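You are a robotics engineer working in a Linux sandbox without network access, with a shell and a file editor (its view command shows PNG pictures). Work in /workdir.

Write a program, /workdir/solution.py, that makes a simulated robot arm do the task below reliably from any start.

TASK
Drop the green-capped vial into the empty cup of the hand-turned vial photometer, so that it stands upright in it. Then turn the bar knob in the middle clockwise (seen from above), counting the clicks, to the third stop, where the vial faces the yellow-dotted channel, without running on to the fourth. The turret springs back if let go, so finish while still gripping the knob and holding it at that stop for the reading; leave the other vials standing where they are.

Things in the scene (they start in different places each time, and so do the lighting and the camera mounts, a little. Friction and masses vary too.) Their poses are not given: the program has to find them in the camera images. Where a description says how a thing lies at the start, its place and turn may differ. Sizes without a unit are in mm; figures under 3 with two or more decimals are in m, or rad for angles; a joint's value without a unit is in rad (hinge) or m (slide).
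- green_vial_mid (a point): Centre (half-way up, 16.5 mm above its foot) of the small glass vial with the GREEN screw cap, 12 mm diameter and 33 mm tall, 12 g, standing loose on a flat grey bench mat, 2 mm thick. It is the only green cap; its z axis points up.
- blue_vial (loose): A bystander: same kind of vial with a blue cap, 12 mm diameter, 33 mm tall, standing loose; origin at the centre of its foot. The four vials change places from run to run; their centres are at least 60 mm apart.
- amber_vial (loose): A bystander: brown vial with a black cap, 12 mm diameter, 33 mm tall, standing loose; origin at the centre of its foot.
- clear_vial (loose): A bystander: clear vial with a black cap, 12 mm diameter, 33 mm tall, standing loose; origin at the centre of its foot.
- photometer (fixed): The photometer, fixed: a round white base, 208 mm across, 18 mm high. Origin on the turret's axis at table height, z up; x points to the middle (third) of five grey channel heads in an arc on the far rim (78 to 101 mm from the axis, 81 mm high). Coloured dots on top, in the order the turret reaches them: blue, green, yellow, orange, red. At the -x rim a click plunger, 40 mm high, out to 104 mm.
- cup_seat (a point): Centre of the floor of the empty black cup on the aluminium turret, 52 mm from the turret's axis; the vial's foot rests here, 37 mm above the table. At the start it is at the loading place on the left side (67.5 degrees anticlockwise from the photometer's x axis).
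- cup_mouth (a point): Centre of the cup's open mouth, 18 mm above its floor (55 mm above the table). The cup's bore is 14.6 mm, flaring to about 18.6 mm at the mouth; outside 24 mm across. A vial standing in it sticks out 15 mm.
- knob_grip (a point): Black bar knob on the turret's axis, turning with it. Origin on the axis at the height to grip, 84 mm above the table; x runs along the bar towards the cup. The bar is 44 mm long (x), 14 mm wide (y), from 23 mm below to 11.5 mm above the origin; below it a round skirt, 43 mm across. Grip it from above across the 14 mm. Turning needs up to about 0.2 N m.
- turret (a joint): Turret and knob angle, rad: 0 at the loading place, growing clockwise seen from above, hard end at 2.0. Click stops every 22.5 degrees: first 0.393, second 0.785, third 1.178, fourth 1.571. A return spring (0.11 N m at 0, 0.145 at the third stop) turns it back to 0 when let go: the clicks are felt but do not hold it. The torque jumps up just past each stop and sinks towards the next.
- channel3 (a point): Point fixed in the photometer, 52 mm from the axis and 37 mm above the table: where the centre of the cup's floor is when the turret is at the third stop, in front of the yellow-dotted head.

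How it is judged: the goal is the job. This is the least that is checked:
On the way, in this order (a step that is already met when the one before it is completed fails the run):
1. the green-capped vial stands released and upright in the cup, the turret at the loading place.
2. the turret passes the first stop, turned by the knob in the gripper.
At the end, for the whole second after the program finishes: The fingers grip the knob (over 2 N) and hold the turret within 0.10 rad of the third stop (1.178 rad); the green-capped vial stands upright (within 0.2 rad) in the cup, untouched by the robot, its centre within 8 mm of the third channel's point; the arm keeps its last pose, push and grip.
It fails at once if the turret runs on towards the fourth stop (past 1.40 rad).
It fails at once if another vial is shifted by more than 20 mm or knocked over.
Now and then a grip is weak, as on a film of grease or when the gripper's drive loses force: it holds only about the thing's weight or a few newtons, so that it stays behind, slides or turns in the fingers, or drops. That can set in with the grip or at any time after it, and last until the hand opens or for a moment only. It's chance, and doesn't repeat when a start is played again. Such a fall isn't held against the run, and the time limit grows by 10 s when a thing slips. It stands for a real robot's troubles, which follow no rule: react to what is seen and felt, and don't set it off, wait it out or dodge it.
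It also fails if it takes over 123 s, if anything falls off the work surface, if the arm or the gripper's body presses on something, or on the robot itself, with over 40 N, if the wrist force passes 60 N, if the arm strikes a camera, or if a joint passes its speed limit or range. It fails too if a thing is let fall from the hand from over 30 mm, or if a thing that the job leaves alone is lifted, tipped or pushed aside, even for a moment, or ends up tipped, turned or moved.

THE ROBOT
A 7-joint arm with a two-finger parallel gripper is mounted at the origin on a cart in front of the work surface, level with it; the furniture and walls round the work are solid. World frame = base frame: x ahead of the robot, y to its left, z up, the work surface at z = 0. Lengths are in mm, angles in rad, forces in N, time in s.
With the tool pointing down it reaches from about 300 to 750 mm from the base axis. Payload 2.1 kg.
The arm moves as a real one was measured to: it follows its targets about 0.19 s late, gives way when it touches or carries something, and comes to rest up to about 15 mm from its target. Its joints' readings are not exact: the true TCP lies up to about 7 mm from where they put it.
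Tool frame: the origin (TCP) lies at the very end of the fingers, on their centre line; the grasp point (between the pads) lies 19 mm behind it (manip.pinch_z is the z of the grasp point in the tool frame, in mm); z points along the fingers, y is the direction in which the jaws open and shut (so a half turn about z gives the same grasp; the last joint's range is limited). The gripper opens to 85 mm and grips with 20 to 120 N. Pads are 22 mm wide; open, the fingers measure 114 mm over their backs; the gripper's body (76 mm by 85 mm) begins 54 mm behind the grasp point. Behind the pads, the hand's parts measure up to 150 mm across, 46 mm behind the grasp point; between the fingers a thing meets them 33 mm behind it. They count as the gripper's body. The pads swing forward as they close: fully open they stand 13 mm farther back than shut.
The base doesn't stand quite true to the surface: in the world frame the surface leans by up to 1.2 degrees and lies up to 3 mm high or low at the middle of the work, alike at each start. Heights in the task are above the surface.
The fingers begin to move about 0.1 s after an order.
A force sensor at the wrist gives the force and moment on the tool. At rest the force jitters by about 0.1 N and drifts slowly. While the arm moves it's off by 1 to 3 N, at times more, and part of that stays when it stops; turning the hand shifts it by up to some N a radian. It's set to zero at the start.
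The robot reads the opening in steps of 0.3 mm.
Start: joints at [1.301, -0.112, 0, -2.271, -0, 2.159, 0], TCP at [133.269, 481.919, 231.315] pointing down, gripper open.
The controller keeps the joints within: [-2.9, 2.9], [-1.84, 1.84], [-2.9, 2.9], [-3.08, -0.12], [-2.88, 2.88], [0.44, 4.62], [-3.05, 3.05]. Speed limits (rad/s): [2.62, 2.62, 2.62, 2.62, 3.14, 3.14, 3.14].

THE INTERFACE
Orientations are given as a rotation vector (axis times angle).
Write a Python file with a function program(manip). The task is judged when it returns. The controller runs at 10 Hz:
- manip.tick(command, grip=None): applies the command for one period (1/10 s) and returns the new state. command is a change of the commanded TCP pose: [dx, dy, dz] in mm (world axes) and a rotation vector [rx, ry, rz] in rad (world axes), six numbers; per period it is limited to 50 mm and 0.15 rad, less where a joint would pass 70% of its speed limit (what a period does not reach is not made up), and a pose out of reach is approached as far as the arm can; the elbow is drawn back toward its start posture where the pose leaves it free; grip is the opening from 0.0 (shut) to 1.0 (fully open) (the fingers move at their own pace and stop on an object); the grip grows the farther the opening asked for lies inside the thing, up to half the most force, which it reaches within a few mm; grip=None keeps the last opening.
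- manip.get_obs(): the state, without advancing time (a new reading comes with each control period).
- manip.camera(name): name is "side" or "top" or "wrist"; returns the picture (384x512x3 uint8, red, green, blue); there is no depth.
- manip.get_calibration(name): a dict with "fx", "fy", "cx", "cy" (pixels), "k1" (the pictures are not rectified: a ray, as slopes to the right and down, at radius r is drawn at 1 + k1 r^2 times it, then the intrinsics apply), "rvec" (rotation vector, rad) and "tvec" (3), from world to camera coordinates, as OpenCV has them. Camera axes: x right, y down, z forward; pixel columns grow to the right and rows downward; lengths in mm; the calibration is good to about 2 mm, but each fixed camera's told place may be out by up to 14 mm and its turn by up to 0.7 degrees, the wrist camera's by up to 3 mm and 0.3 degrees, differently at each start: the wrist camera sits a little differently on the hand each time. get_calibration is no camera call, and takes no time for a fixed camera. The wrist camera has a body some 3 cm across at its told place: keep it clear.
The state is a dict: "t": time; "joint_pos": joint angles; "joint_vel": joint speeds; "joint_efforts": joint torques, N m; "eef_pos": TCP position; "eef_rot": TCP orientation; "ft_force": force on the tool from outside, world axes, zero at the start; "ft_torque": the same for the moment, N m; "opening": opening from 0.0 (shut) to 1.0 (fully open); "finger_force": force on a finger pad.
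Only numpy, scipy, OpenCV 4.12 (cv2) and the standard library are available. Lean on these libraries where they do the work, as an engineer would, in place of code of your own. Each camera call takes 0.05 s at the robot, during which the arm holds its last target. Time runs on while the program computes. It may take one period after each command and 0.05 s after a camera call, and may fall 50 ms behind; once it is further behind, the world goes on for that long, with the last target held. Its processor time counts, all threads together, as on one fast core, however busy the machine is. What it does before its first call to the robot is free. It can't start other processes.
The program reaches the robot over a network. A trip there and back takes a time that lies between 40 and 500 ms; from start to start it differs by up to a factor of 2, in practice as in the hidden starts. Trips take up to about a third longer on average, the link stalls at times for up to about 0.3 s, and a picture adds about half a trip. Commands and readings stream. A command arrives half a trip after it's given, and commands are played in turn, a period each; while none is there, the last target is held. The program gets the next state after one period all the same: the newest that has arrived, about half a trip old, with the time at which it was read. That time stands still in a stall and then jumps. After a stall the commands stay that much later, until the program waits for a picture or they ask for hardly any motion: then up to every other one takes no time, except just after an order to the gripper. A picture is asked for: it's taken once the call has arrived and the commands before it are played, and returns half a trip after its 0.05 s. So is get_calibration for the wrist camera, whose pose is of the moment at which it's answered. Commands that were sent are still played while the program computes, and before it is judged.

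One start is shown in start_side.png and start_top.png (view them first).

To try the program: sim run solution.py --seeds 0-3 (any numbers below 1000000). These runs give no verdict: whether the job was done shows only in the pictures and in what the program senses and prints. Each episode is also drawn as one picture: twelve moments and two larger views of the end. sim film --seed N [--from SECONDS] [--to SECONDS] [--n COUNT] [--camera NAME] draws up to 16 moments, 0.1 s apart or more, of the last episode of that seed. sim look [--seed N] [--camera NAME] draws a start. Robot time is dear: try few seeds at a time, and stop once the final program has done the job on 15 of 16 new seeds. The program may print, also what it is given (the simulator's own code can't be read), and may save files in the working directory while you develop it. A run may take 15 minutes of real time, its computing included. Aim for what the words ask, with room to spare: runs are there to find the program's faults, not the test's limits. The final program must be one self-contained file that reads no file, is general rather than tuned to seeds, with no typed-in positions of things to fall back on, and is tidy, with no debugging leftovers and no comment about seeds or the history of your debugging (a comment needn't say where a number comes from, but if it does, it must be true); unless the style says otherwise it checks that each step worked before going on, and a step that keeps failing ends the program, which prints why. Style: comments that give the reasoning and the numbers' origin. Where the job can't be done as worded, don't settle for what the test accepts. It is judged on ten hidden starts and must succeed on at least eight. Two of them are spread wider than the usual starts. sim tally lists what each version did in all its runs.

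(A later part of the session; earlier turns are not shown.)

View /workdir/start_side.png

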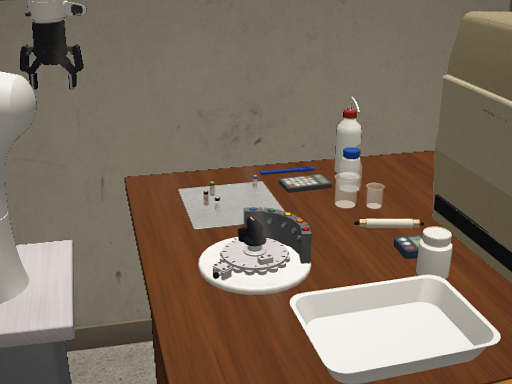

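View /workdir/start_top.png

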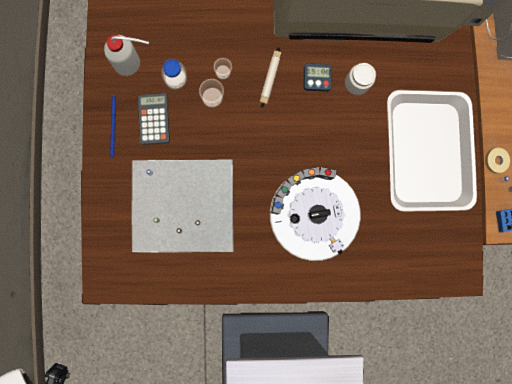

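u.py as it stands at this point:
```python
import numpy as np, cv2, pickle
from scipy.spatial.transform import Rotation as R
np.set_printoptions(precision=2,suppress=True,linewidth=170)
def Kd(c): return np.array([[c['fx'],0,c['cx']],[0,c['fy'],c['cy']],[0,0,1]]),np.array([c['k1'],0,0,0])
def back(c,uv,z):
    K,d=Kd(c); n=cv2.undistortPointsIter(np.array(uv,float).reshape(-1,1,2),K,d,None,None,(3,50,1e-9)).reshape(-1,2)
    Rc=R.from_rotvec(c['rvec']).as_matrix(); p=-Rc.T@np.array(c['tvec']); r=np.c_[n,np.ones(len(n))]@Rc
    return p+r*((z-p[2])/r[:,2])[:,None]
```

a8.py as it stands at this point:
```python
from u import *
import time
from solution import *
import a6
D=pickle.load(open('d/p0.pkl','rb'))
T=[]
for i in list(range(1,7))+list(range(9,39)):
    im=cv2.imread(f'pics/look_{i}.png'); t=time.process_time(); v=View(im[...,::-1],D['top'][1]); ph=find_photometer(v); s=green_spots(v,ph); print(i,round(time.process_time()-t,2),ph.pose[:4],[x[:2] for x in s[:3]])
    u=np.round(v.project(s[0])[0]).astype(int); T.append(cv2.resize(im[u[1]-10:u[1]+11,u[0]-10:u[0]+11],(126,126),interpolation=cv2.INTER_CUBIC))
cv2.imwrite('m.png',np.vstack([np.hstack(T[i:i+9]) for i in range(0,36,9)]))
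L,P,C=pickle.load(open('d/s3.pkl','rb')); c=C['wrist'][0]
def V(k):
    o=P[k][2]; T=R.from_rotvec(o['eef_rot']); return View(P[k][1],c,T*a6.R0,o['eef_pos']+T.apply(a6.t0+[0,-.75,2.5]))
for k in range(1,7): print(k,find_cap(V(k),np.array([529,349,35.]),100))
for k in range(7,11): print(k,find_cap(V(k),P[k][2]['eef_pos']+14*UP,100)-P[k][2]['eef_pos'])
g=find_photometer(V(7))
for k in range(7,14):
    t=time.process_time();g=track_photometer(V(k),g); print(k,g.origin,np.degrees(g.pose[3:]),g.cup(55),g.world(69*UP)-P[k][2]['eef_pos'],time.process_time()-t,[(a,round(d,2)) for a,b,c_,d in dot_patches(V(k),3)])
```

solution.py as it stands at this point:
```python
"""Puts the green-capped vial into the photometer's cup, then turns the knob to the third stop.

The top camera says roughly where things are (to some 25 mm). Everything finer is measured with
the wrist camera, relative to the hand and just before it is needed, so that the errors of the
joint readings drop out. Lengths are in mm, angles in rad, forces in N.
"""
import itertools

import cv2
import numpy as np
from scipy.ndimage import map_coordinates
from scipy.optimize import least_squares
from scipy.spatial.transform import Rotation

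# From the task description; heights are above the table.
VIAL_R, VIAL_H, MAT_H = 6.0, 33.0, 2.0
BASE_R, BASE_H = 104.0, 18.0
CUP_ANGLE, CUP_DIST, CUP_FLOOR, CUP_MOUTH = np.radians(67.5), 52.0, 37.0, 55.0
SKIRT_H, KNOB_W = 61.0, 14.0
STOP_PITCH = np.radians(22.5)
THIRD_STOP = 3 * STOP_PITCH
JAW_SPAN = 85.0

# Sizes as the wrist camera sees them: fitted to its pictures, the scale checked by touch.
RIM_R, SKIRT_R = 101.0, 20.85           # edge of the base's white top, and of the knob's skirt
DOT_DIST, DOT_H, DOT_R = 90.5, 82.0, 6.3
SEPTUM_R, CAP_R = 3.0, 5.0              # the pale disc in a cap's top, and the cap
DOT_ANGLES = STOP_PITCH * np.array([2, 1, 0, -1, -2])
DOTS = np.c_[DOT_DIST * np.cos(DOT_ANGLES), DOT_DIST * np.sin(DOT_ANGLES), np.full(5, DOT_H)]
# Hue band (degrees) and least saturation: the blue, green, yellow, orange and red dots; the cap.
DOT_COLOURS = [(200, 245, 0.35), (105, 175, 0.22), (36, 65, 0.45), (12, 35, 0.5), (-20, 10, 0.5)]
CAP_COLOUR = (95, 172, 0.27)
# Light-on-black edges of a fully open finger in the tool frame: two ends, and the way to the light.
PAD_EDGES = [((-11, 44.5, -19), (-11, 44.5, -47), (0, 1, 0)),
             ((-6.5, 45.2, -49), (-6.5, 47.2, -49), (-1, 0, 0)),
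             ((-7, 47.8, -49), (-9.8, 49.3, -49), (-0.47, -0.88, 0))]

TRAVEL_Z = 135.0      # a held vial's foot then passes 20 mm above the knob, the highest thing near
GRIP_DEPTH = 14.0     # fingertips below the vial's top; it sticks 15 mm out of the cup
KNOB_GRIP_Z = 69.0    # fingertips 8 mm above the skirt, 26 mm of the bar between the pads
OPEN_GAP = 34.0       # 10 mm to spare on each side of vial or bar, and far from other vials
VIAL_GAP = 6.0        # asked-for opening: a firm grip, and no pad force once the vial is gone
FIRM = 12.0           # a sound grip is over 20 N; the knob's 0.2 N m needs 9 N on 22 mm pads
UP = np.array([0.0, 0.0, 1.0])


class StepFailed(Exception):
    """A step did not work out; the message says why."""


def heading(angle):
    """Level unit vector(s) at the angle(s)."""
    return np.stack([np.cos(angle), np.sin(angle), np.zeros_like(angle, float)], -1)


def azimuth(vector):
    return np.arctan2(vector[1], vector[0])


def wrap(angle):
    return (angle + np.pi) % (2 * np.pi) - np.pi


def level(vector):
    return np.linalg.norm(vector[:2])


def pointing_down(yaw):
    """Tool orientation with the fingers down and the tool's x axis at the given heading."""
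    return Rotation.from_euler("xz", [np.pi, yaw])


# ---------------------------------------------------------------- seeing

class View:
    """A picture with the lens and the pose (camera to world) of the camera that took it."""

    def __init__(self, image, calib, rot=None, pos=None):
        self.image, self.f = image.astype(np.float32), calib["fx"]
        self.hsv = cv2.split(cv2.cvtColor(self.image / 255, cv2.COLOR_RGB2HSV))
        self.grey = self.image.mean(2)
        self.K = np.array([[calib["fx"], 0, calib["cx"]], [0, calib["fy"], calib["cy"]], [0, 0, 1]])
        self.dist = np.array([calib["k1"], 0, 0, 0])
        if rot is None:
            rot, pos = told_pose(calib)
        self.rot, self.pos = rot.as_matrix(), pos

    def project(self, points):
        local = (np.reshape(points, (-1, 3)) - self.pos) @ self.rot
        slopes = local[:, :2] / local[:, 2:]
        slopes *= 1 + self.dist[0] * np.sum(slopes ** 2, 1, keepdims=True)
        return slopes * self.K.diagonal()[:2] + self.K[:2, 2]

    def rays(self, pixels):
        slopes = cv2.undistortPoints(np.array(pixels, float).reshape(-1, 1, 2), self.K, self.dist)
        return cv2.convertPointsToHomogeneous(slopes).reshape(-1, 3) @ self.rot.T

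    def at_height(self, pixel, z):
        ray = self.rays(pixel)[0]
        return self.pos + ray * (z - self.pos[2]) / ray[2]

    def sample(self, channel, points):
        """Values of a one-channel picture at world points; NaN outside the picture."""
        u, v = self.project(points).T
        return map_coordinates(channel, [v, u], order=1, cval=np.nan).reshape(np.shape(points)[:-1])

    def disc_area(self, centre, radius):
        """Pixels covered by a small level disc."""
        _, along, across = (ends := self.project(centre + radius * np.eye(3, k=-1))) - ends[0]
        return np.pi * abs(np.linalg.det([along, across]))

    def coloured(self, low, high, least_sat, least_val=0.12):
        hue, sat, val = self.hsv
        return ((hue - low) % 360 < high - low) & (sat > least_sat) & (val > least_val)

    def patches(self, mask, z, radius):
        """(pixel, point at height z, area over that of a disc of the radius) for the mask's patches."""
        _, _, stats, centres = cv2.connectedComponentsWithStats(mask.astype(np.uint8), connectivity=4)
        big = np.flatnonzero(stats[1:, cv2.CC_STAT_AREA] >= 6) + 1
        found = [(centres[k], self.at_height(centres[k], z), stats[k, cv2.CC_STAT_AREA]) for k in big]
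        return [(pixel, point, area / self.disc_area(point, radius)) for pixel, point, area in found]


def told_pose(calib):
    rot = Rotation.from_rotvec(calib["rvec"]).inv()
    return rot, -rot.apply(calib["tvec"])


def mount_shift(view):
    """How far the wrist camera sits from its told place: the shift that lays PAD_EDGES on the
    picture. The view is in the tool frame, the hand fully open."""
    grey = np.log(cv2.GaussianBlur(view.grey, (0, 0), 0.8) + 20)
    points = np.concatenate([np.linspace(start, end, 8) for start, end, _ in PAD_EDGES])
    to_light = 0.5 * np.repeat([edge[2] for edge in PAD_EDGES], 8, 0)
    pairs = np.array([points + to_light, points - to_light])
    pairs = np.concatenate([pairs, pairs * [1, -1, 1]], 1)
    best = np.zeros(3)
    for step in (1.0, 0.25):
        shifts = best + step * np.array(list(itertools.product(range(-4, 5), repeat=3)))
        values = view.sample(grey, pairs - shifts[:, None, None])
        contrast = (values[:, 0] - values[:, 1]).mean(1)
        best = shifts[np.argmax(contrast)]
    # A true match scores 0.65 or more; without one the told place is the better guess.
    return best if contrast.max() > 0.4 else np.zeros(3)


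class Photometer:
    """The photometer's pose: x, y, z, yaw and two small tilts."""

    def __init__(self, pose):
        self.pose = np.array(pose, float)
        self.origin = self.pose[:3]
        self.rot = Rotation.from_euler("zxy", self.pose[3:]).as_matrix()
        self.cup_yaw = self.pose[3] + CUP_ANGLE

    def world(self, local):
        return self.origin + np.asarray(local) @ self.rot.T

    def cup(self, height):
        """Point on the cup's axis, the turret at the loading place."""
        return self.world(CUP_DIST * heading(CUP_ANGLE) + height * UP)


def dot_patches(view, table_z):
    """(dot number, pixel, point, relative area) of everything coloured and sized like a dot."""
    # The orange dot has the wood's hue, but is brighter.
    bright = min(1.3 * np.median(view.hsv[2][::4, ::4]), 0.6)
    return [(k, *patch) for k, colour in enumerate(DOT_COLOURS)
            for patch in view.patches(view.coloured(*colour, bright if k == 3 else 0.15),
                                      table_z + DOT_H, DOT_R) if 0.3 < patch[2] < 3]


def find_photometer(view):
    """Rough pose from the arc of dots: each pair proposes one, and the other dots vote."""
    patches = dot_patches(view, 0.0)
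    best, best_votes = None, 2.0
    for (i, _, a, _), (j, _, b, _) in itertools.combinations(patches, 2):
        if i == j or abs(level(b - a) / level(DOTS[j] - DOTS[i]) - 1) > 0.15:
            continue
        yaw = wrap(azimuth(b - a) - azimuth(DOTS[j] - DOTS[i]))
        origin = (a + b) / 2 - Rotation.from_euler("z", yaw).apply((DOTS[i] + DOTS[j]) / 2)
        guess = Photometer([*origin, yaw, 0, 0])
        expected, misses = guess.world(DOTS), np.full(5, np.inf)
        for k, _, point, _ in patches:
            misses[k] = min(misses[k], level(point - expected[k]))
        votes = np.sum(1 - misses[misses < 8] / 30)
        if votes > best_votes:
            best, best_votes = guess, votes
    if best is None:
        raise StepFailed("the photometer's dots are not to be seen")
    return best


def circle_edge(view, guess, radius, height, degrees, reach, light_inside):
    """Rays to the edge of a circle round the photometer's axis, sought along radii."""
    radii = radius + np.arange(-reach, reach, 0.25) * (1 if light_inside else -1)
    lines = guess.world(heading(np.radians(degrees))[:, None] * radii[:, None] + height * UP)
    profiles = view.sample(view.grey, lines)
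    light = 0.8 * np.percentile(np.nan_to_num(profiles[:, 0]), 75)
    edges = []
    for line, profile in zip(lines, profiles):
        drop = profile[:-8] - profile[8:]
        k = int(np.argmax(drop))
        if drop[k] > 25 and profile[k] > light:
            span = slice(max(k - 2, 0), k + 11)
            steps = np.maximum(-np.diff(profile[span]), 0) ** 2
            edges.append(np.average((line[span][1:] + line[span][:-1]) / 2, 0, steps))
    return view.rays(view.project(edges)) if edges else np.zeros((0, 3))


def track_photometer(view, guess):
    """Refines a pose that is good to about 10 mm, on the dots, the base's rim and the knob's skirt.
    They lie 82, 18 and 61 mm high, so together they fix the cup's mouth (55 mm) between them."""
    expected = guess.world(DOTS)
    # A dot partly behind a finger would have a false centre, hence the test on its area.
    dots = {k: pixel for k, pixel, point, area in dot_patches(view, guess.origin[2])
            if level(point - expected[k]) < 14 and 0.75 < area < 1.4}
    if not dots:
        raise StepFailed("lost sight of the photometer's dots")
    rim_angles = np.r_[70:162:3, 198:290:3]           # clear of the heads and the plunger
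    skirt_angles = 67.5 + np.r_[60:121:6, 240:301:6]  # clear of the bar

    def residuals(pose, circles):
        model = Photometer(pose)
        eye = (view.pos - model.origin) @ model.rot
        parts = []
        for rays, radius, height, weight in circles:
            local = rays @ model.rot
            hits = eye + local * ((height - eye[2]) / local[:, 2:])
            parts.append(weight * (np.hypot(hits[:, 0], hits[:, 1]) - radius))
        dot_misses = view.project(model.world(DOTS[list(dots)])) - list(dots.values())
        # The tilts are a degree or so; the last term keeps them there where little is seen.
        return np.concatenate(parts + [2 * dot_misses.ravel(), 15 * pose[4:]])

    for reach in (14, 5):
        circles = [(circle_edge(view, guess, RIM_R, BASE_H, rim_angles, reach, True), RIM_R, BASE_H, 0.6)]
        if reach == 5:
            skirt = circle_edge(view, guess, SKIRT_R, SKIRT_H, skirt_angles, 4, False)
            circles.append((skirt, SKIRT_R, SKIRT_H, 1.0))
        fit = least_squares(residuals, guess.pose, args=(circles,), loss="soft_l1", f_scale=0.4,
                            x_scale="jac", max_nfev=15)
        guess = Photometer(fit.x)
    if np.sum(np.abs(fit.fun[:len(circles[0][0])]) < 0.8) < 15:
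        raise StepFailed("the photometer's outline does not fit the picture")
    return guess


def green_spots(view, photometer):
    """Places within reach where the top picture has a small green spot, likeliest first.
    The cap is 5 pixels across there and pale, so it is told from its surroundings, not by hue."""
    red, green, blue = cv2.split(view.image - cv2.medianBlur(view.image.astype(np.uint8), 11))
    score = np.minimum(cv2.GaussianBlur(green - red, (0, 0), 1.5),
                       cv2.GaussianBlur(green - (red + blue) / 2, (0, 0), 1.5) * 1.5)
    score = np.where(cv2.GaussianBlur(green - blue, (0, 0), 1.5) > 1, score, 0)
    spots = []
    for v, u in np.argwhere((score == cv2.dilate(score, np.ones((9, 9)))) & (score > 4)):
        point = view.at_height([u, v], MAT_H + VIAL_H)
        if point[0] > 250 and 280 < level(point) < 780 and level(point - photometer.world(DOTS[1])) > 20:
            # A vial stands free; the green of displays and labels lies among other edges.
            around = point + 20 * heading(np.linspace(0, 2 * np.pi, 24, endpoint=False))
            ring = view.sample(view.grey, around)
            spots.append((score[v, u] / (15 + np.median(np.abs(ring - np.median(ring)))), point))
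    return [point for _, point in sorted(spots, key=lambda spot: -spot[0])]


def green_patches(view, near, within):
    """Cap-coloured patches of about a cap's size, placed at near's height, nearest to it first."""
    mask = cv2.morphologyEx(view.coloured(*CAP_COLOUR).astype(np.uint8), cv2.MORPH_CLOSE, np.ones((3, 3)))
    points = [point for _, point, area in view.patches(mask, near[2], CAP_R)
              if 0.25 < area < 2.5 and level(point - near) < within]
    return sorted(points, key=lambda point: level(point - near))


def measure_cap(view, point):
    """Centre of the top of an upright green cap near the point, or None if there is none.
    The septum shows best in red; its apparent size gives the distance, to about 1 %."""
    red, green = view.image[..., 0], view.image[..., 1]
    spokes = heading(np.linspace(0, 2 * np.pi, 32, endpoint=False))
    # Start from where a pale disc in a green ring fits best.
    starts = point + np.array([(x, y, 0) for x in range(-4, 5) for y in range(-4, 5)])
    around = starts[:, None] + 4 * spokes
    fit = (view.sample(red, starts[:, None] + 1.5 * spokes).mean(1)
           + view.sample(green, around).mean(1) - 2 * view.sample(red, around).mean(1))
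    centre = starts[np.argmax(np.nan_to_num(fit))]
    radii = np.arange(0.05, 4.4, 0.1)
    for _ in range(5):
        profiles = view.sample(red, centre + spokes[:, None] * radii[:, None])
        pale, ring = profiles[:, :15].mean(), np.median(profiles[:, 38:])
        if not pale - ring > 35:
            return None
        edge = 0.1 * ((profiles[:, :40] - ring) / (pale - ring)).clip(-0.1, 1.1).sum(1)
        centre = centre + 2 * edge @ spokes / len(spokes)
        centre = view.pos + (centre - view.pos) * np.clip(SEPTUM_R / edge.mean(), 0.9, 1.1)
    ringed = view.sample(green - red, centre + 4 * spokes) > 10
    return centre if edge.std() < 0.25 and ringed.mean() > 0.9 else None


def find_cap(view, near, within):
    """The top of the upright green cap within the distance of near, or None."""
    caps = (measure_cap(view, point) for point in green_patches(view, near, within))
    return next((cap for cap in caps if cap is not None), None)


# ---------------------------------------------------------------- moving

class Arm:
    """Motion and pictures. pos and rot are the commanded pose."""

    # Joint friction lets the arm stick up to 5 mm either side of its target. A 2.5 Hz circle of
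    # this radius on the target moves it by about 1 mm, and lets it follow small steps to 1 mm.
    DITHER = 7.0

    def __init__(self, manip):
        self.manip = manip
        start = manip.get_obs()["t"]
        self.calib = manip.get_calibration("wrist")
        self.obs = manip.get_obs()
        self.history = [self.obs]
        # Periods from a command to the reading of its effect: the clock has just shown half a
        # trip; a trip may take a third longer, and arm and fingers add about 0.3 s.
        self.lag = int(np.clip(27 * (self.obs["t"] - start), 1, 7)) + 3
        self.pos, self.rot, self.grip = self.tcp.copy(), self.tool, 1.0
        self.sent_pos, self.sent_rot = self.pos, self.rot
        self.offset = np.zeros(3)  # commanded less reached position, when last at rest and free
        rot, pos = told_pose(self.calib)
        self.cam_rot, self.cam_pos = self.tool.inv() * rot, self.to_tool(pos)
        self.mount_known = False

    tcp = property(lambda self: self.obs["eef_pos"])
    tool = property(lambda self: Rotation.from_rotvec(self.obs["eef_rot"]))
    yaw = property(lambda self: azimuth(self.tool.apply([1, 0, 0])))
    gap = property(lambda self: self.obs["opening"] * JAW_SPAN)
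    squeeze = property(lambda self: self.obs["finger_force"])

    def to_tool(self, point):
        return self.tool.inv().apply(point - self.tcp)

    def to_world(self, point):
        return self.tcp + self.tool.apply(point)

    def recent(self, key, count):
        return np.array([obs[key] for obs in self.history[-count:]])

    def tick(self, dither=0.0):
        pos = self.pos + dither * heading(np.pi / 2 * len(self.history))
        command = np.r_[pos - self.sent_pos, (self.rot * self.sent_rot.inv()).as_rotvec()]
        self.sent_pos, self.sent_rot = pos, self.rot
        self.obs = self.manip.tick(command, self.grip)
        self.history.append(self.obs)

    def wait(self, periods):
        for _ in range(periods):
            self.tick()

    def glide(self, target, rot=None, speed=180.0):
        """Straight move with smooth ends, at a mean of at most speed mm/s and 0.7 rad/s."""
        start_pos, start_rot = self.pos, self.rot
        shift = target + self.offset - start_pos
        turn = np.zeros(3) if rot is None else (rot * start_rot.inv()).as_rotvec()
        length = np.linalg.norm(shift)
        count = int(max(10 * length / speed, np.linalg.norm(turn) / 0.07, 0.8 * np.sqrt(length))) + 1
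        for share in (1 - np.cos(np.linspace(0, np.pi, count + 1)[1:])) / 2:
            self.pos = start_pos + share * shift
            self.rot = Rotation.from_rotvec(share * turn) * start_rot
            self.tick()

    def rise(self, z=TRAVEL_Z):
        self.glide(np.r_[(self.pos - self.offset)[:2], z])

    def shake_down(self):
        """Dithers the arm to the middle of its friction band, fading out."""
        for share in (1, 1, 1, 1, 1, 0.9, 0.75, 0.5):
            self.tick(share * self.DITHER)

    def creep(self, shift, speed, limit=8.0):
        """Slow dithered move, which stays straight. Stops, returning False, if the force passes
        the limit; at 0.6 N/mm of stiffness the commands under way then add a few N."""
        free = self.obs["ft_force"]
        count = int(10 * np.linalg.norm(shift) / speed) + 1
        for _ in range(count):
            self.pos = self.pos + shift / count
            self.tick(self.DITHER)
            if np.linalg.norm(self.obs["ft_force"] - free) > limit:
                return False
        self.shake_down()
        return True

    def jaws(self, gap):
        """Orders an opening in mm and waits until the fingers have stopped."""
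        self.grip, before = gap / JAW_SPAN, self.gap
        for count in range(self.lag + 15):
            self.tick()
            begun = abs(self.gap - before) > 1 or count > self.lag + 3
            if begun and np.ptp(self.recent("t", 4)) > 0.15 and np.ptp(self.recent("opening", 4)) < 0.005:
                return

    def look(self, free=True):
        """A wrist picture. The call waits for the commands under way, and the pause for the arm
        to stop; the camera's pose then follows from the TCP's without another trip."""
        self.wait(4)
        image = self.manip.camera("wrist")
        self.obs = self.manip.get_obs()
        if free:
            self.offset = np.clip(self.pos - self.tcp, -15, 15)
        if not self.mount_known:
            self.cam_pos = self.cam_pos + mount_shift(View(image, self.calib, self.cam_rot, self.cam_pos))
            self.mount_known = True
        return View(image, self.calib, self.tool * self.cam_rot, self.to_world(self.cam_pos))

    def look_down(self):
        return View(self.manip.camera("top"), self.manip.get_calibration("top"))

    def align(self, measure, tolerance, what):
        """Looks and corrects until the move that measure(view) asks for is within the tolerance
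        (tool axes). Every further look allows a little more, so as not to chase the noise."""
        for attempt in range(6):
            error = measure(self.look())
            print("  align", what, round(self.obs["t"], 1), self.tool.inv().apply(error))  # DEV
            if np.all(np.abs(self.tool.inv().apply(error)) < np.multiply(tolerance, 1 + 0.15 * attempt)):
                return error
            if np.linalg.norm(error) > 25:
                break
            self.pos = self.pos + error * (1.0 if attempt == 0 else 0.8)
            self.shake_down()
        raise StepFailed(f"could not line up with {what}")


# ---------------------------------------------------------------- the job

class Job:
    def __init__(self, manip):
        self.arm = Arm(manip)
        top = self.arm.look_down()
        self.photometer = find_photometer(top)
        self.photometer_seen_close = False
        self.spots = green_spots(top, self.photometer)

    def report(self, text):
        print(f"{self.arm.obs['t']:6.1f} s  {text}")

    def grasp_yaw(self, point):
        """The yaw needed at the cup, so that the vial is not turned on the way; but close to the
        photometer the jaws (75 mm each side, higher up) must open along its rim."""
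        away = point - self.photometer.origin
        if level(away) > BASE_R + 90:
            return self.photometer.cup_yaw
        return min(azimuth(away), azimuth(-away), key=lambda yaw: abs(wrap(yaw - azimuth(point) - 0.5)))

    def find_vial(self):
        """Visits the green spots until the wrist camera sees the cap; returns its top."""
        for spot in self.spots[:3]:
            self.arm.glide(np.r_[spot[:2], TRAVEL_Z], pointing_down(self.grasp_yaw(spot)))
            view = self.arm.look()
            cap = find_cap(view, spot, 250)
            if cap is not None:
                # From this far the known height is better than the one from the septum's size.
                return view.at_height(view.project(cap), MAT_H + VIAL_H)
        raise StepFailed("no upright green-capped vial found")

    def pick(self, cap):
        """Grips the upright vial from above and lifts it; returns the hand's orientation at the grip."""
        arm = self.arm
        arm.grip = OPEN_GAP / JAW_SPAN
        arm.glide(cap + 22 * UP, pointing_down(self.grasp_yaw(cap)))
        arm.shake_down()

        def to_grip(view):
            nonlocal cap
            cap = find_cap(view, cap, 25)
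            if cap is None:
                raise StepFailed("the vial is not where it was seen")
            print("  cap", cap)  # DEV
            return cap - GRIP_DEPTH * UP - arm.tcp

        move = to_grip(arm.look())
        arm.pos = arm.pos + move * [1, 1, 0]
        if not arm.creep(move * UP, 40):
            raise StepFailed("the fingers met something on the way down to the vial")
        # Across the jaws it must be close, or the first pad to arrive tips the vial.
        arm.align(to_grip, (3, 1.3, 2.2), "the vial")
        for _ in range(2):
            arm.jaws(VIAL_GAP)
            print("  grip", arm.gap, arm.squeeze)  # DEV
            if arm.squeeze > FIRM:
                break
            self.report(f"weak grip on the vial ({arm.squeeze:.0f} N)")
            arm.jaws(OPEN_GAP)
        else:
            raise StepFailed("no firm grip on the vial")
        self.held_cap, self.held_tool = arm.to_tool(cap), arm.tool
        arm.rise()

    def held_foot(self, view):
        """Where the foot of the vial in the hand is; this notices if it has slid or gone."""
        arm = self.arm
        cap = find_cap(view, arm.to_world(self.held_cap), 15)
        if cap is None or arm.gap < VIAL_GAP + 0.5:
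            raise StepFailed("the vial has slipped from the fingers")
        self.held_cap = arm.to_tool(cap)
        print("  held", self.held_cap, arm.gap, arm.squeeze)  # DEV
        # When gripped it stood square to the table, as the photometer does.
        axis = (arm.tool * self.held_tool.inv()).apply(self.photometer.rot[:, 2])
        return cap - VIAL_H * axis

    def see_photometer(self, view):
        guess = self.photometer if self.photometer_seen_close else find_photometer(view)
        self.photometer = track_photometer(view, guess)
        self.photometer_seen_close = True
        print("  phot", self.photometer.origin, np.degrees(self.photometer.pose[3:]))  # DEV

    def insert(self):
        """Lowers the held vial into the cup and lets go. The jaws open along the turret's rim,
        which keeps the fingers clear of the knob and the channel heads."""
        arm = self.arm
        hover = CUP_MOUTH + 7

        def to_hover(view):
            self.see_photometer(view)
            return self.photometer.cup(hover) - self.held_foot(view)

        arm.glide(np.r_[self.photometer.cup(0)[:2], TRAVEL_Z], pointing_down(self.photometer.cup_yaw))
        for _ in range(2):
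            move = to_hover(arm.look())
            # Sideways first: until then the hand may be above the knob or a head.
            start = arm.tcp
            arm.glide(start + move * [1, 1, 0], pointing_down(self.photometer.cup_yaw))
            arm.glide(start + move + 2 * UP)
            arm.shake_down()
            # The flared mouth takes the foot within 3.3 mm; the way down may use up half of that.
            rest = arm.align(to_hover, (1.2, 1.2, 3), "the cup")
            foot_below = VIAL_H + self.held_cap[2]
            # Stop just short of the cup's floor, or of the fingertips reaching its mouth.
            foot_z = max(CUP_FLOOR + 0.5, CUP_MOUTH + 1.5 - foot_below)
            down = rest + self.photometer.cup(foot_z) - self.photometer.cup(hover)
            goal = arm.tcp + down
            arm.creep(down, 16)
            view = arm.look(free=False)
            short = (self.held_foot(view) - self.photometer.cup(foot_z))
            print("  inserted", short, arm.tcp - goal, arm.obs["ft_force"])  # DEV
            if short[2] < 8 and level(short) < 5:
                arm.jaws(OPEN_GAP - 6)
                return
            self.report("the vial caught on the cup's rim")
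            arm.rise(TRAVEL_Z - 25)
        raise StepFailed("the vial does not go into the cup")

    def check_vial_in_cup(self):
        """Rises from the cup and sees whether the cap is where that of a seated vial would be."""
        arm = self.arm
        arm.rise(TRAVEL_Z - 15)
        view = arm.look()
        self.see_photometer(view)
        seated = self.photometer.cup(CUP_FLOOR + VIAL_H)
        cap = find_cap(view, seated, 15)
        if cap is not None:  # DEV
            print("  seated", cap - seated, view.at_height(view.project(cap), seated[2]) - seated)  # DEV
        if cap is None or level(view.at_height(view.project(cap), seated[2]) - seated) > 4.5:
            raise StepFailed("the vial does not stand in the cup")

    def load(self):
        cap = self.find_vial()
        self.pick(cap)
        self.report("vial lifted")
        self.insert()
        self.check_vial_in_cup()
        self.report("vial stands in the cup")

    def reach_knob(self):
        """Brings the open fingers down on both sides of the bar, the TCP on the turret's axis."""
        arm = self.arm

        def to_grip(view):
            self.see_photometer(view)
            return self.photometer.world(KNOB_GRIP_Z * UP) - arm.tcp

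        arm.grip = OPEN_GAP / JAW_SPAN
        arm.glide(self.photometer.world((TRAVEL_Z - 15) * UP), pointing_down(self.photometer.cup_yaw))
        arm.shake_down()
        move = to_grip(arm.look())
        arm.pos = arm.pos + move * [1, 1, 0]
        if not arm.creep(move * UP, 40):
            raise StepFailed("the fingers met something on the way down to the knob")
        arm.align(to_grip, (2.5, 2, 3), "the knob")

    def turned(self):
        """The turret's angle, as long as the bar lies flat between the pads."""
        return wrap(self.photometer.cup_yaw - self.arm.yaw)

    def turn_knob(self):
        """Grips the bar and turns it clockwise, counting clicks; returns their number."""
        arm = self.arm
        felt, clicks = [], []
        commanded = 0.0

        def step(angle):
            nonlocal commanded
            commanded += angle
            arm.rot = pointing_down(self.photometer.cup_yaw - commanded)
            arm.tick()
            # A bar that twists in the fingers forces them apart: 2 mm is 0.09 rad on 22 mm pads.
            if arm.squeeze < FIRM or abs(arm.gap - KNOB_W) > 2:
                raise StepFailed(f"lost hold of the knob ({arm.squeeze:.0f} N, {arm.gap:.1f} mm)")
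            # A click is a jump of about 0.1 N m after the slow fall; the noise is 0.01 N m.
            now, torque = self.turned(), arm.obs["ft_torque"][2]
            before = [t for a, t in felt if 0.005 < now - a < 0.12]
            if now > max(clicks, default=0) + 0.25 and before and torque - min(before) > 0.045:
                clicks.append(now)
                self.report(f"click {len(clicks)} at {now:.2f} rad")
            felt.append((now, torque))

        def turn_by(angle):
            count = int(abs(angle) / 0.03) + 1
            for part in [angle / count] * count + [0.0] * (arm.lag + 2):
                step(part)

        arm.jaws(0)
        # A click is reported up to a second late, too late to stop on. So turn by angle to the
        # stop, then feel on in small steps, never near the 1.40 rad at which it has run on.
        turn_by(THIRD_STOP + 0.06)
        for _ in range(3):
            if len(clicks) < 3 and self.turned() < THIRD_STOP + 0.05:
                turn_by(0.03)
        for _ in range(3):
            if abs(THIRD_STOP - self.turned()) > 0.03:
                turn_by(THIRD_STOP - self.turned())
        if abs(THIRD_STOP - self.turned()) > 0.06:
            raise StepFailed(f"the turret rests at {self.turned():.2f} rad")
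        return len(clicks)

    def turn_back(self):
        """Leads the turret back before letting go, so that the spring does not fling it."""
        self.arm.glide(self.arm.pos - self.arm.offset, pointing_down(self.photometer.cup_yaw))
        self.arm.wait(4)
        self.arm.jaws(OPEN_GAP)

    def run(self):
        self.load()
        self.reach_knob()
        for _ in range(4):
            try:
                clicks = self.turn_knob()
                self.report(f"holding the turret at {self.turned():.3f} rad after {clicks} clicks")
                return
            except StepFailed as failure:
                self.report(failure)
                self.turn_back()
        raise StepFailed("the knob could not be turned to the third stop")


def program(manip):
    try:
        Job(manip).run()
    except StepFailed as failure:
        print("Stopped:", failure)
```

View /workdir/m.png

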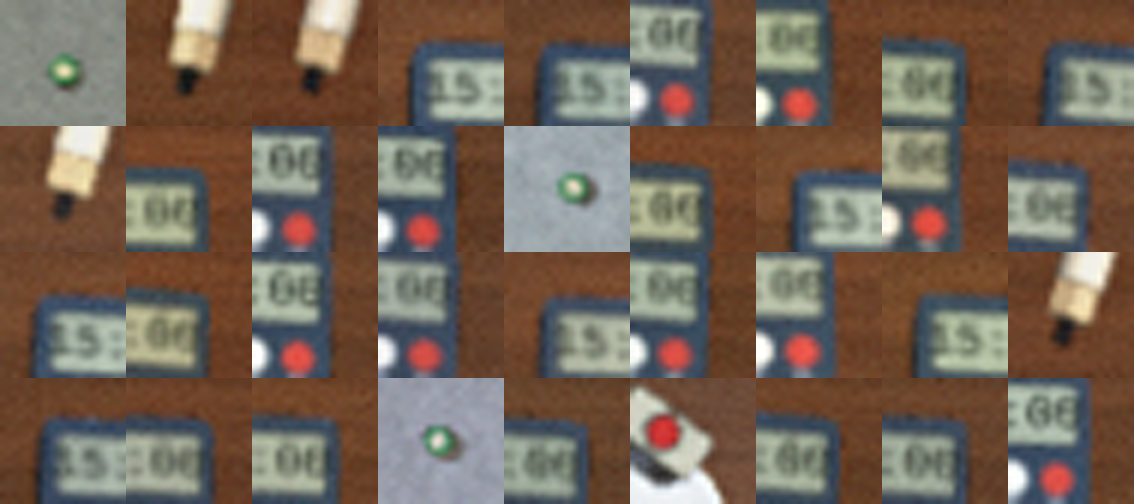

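```bash
cd /workdir; python3 - <<'E'
import re
s=open('solution.py').read()
a=s.index('def green_spots'); b=s.index('def green_patches')
s=s[:a]+'''def find_mat(view, photometer):
    """Centre of the mat in the top picture, in which the caps are too small to tell apart well.
    Of the large colourless patches on the brown table it is the darkest; the others are white."""
    plain = (cv2.medianBlur(view.hsv[1], 5) < 0.3).astype(np.uint8)
    outline = photometer.world((BASE_R + 12) * heading(np.linspace(0, 2 * np.pi, 32)) + BASE_H * UP)
    cv2.fillConvexPoly(plain, np.round(view.project(outline)).astype(np.int32), 0)
    plain = cv2.morphologyEx(plain, cv2.MORPH_CLOSE, np.ones((7, 7)))  # fills in the vials
    side = int(110 * view.f / view.pos[2])                             # keeps what is over 110 mm wide
    plain = cv2.morphologyEx(plain, cv2.MORPH_OPEN, np.ones((side, side)))
    count, labels, _, centres = cv2.connectedComponentsWithStats(plain)
    at_border = np.r_[labels[0], labels[-1], labels[:, 0], labels[:, -1]]  # floor, walls, furniture
    patches = [(view.grey[labels == k].mean(), view.at_height(centres[k], MAT_H))
               for k in range(1, count) if k not in at_border]
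    patches = [patch for patch in patches if 280 < level(patch[1]) < 780]
    if not patches:
        raise StepFailed("the mat is not to be seen")
    return min(patches, key=lambda patch: patch[0])[1]


'''+s[b:]
s=s.replace("self.spots = green_spots(top, self.photometer)","self.mat = find_mat(top, self.photometer)")
a=s.index('    def find_vial'); b=s.index('    def pick')
s=s[:a]+'''    def find_vial(self):
        yaw = self.photometer.cup_yaw
        self.arm.glide(self.mat + 40 * heading(yaw) + 190 * UP, pointing_down(yaw))
        view = self.arm.look()
        cap = find_cap(view, self.mat + VIAL_H * UP, 250)
        if cap is not None:
            # From this far the known height is better than the one from the septum's size.
            return view.at_height(view.project(cap), MAT_H + VIAL_H)
        raise StepFailed("no upright green-capped vial found")

'''+s[b:]
open('solution.py','w').write(s)
E
cat > a8.py <<'E'
from u import *
import time
from solution import *
D=pickle.load(open('d/p0.pkl','rb'))
for i in list(range(1,7))+list(range(9,39)):
    im=cv2.imread(f'pics/look_{i}.png'); t=time.process_time(); v=View(im[...,::-1],D['top'][1]); ph=find_photometer(v); s=find_mat(v,ph); print(i,round(time.process_time()-t,2),s[:2],end='; ')
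E
python3 a8.py; cat solution.py log.py > dev.py; sim run dev.py --seeds 4-7
```

```text
1 0.04 [492.04 269.74]; 2 0.03 [481.26 254.76]; 3 0.03 [483.55 250.32]; 4 0.03 [449.95 267.39]; 5 0.03 [471.87 256.65]; 6 0.03 [490.32 264.58]; 9 0.04 [479.26 277.11]; 10 0.04 [454.75 254.25]; 11 0.04 [480.12 265.36]; 12 0.03 [490.93 249.66]; 13 0.03 [456.12 257.05]; 14 0.03 [476.41 251.93]; 15 0.04 [483.13 249.04]; 16 0.03 [487.51 255.57]; 17 0.04 [474.32 245.39]; 18 0.04 [471.84 260.48]; 19 0.03 [475.97 271.51]; 20 0.03 [461.74 270.04]; 21 0.03 [460.8  253.31]; 22 0.03 [488.6  276.73]; 23 0.03 [488.74 246.91]; 24 0.03 [487.31 272.39]; 25 0.03 [469.99 262.2 ]; 26 0.04 [494.88 280.56]; 27 0.04 [475.01 278.88]; 28 0.03 [459.9  253.42]; 29 0.03 [490.25 250.35]; 30 0.03 [480.35 266.43]; 31 0.03 [471.33 269.15]; 32 0.04 [452.4 242.4]; 33 0.03 [486.89 259.14]; 34 0.04 [471.16 268.86]; 35 0.04 [460.52 243.32]; 36 0.04 [466.78 253.  ]; 37 0.03 [461.16 249.88]; 38 0.03 [487.45 244.04]; seed 4: ran (47.59 s, 0.11 s of it while the program computed)
  peaks (forces smoothed over 0.04 s; joint_speed as a share of its limit): {'wrist_N': 12.02, 'joint_speed': 0.23}
  printed:
    TAG f573
      cap [583.2  308.89  35.4 ]
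      cap [582.06 310.05  35.38]
      align the vial 10.6 [ 1.85 -0.61  0.93]
      grip 7.677868852459016 58.631924986839294
      12.6 s  vial lifted
      phot [525.22 -28.87   2.16] [-10.55  -0.81  -1.18]
      held [  2.12  -0.05 -12.12] 7.677868852459016 58.598198890686035
      phot [524.35 -29.53   1.18] [-10.62  -0.85  -1.1 ]
      held [  2.11  -0.06 -12.12] 7.677868852459016 58.60282301902771
      align the cup 18.4 [1.47 3.52 5.29]
      phot [524.54 -29.7    1.19] [-10.56  -0.79  -1.25]
      held [  2.11  -0.07 -12.12] 7.677868852459016 58.6039862036705
      align the cup 20.4 [-0.15  1.58  2.5 ]
      phot [524.52 -29.79   1.11] [-10.57  -0.79  -1.26]
      held [  1.8   -0.07 -12.72] 7.677868852459016 58.60438942909241
      align the cup 22.4 [-0.85  0.91  0.95]
      held [  1.96  -0.05 -12.42] 7.677868852459016 58.6610671877861
      inserted [ 0.53  0.33 -0.21] [0.4  0.17 0.08] [-0.16  0.04  0.04]
      phot [524.66 -30.51   1.71] [-10.54  -0.86  -1.17]
      seated [ 0.97  1.   -2.64] [0.52 0.19 0.  ]
      28.9 s  vial stands in the cup
      phot [522.21 -30.08   1.66] [-10.58  -0.87  -1.06]
      phot [521.78 -29.83  -0.02] [-12.25  -2.66   1.04]
      align the knob 34.8 [6.49 4.26 7.45]
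      phot [522.06 -29.97  -0.63] [-13.35  -3.64   2.39]
      align the knob 36.9 [2.6  1.59 0.88]
      39.8 s  click 1 at 0.35 rad
      41.2 s  click 2 at 0.76 rad
      42.6 s  click 3 at 1.14 rad
      45.8 s  holding the turret at 1.181 rad after 3 clicks
seed 5: ran (41.81 s, 0.07 s of it while the program computed)
  peaks (forces smoothed over 0.04 s; joint_speed as a share of its limit): {'wrist_N': 10.54, 'joint_speed': 0.15}
  printed:
    TAG 3e4b
      cap [543.66 235.02  35.16]
      cap [543.  236.1  35.1]
      align the vial 9.7 [ 1.31 -0.31  2.43]
      cap [543.28 236.35  34.21]
      align the vial 11.6 [0.5  0.25 1.36]
      grip 7.942622950819673 58.61177355051041
      13.4 s  vial lifted
      phot [627.54 -23.54   4.39] [ 4.43 -1.04 -0.95]
      held [ 0.91  0.13 -8.87] 7.413114754098361 58.63058567047119
      phot [627.39 -23.55   3.31] [ 4.48 -0.94 -1.02]
      held [ 0.8   0.13 -9.11] 7.413114754098361 58.632194101810455
      align the cup 18.5 [-1.56  3.34  3.85]
      phot [627.43 -24.23   3.32] [ 4.43 -0.95 -1.09]
      held [ 0.66  0.12 -9.38] 7.413114754098361 58.63270550966263
      align the cup 20.3 [-0.79  1.19  1.7 ]
      held [ 0.36  0.12 -9.99] 7.413114754098361 58.678661584854126
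      inserted [ 0.35 -0.27  0.35] [ 0.43 -0.11 -0.27] [ 0.04 -0.05 -0.1 ]
      phot [627.44 -25.36   3.76] [ 4.31 -1.09 -1.  ]
      seated [-0.84  1.04 -3.88] [-1.12 -0.26 -0.  ]
      26.4 s  vial stands in the cup
      phot [625.38 -25.68   3.53] [ 4.37 -1.05 -0.93]
      phot [625.08 -25.25   2.22] [ 3.41 -2.33 -0.25]
      align the knob 32.0 [4.01 5.79 6.48]
      phot [625.35 -25.4    1.68] [ 2.58 -3.3   0.42]
      align the knob 33.8 [1.4  1.33 1.32]
      36.8 s  click 1 at 0.38 rad
      38.3 s  click 2 at 0.77 rad
      39.6 s  click 3 at 1.16 rad
      39.9 s  holding the turret at 1.204 rad after 3 clicks
seed 6: ran (46.83 s, 0.06 s of it while the program computed)
  peaks (forces smoothed over 0.04 s; joint_speed as a share of its limit): {'wrist_N': 11.06, 'joint_speed': 0.16}
  printed:
    TAG c4ca
      cap [558.3  199.53  34.47]
      cap [558.16 198.91  34.61]
      align the vial 11.1 [-0.33 -0.82  1.97]
      grip 7.677868852459016 58.69238018989563
      13.2 s  vial lifted
      phot [496.72  18.47   1.07] [ 0.39 -0.8  -1.27]
      held [ -0.47  -0.1  -12.7 ] 7.677868852459016 58.60135316848755
      phot [496.28  18.36   0.3 ] [ 0.32 -0.73 -1.27]
      held [ -0.36  -0.09 -12.51] 7.677868852459016 58.60639750957489
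      align the cup 18.5 [2.24 3.72 5.57]
      phot [496.36  18.59   0.24] [ 0.42 -0.73 -1.3 ]
      held [ -0.43  -0.09 -12.64] 7.677868852459016 58.60804885625839
      align the cup 20.6 [0.21 0.88 1.4 ]
      held [ -0.32  -0.09 -12.43] 7.677868852459016 58.68513107299805
      inserted [ 1.06  0.39 -0.2 ] [1.   0.26 0.01] [0.18 0.08 0.05]
      phot [496.71  17.75   0.8 ] [ 0.29 -0.84 -1.27]
      seated [ 0.39  0.66 -0.55] [0.34 0.47 0.  ]
      27.4 s  vial stands in the cup
      phot [494.18  17.56   0.71] [ 0.49 -0.73 -1.18]
      phot [493.75  18.57  -0.21] [ 0.48 -0.74 -1.03]
      align the knob 33.5 [4.43 4.79 6.53]
      phot [493.89  18.35  -0.31] [-0.02 -1.3  -0.94]
      align the knob 35.6 [1.16 0.11 0.56]
      39.0 s  click 1 at 0.40 rad
      40.4 s  click 2 at 0.81 rad
      41.7 s  click 3 at 1.18 rad
      45.0 s  holding the turret at 1.180 rad after 3 clicks
seed 7: ran (45.19 s, 0.06 s of it while the program computed)
  peaks (forces smoothed over 0.04 s; joint_speed as a share of its limit): {'wrist_N': 10.07, 'joint_speed': 0.17}
  printed:
    TAG 9308
      cap [434.79 317.63  34.37]
      cap [434.74 317.14  34.39]
      align the vial 10.3 [-0.12  1.19  3.49]
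      cap [434.55 317.33  34.37]
      align the vial 12.3 [ 0.13 -0.02  0.35]
      grip 7.677868852459016 58.61615002155304
      14.3 s  vial lifted
      phot [447.87 -77.33   1.26] [-11.23  -0.77  -1.02]
      held [  1.06  -0.43 -11.55] 7.677868852459016 58.59597980976105
      phot [447.34 -77.35   0.4 ] [-11.27  -0.6   -1.02]
      held [  1.43  -0.43 -10.86] 7.677868852459016 58.59653323888779
      align the cup 20.1 [ 1.49 -3.07  3.86]
      phot [447.41 -77.18   0.31] [-11.18  -0.59  -1.07]
      held [  1.45  -0.43 -10.79] 7.677868852459016 58.59869956970215
      align the cup 22.1 [-0.08  0.13  0.89]
      held [  1.22  -0.43 -11.26] 7.677868852459016 58.689411878585815
      inserted [0.24 1.07 1.85] [0.26 1.23 1.37] [-0.08 -0.38  0.12]
      phot [447.57 -77.99   0.98] [-11.24  -0.72  -1.04]
      seated [ 1.24  1.23 -2.97] [ 0.7   0.34 -0.  ]
      28.3 s  vial stands in the cup
      phot [445.16 -77.76   1.15] [-11.27  -0.79  -0.95]
      phot [444.71 -77.03  -0.25] [-11.81  -1.39  -0.16]
      align the knob 34.1 [5.71 5.55 6.94]
      phot [444.93 -77.2   -0.7 ] [-12.6   -1.94   0.66]
      align the knob 35.9 [1.63 0.92 1.  ]
      38.9 s  click 1 at 0.38 rad
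      40.2 s  click 2 at 0.77 rad
      41.6 s  click 3 at 1.17 rad
      43.3 s  holding the turret at 1.208 rad after 3 clicks
seed 4 drawn, picture: /workdir/pics/film_10_4.png
seed 5 drawn, picture: /workdir/pics/film_10_5.png
seed 6 drawn, picture: /workdir/pics/film_10_6.png
seed 7 drawn, picture: /workdir/pics/film_10_7.png
4 run
```

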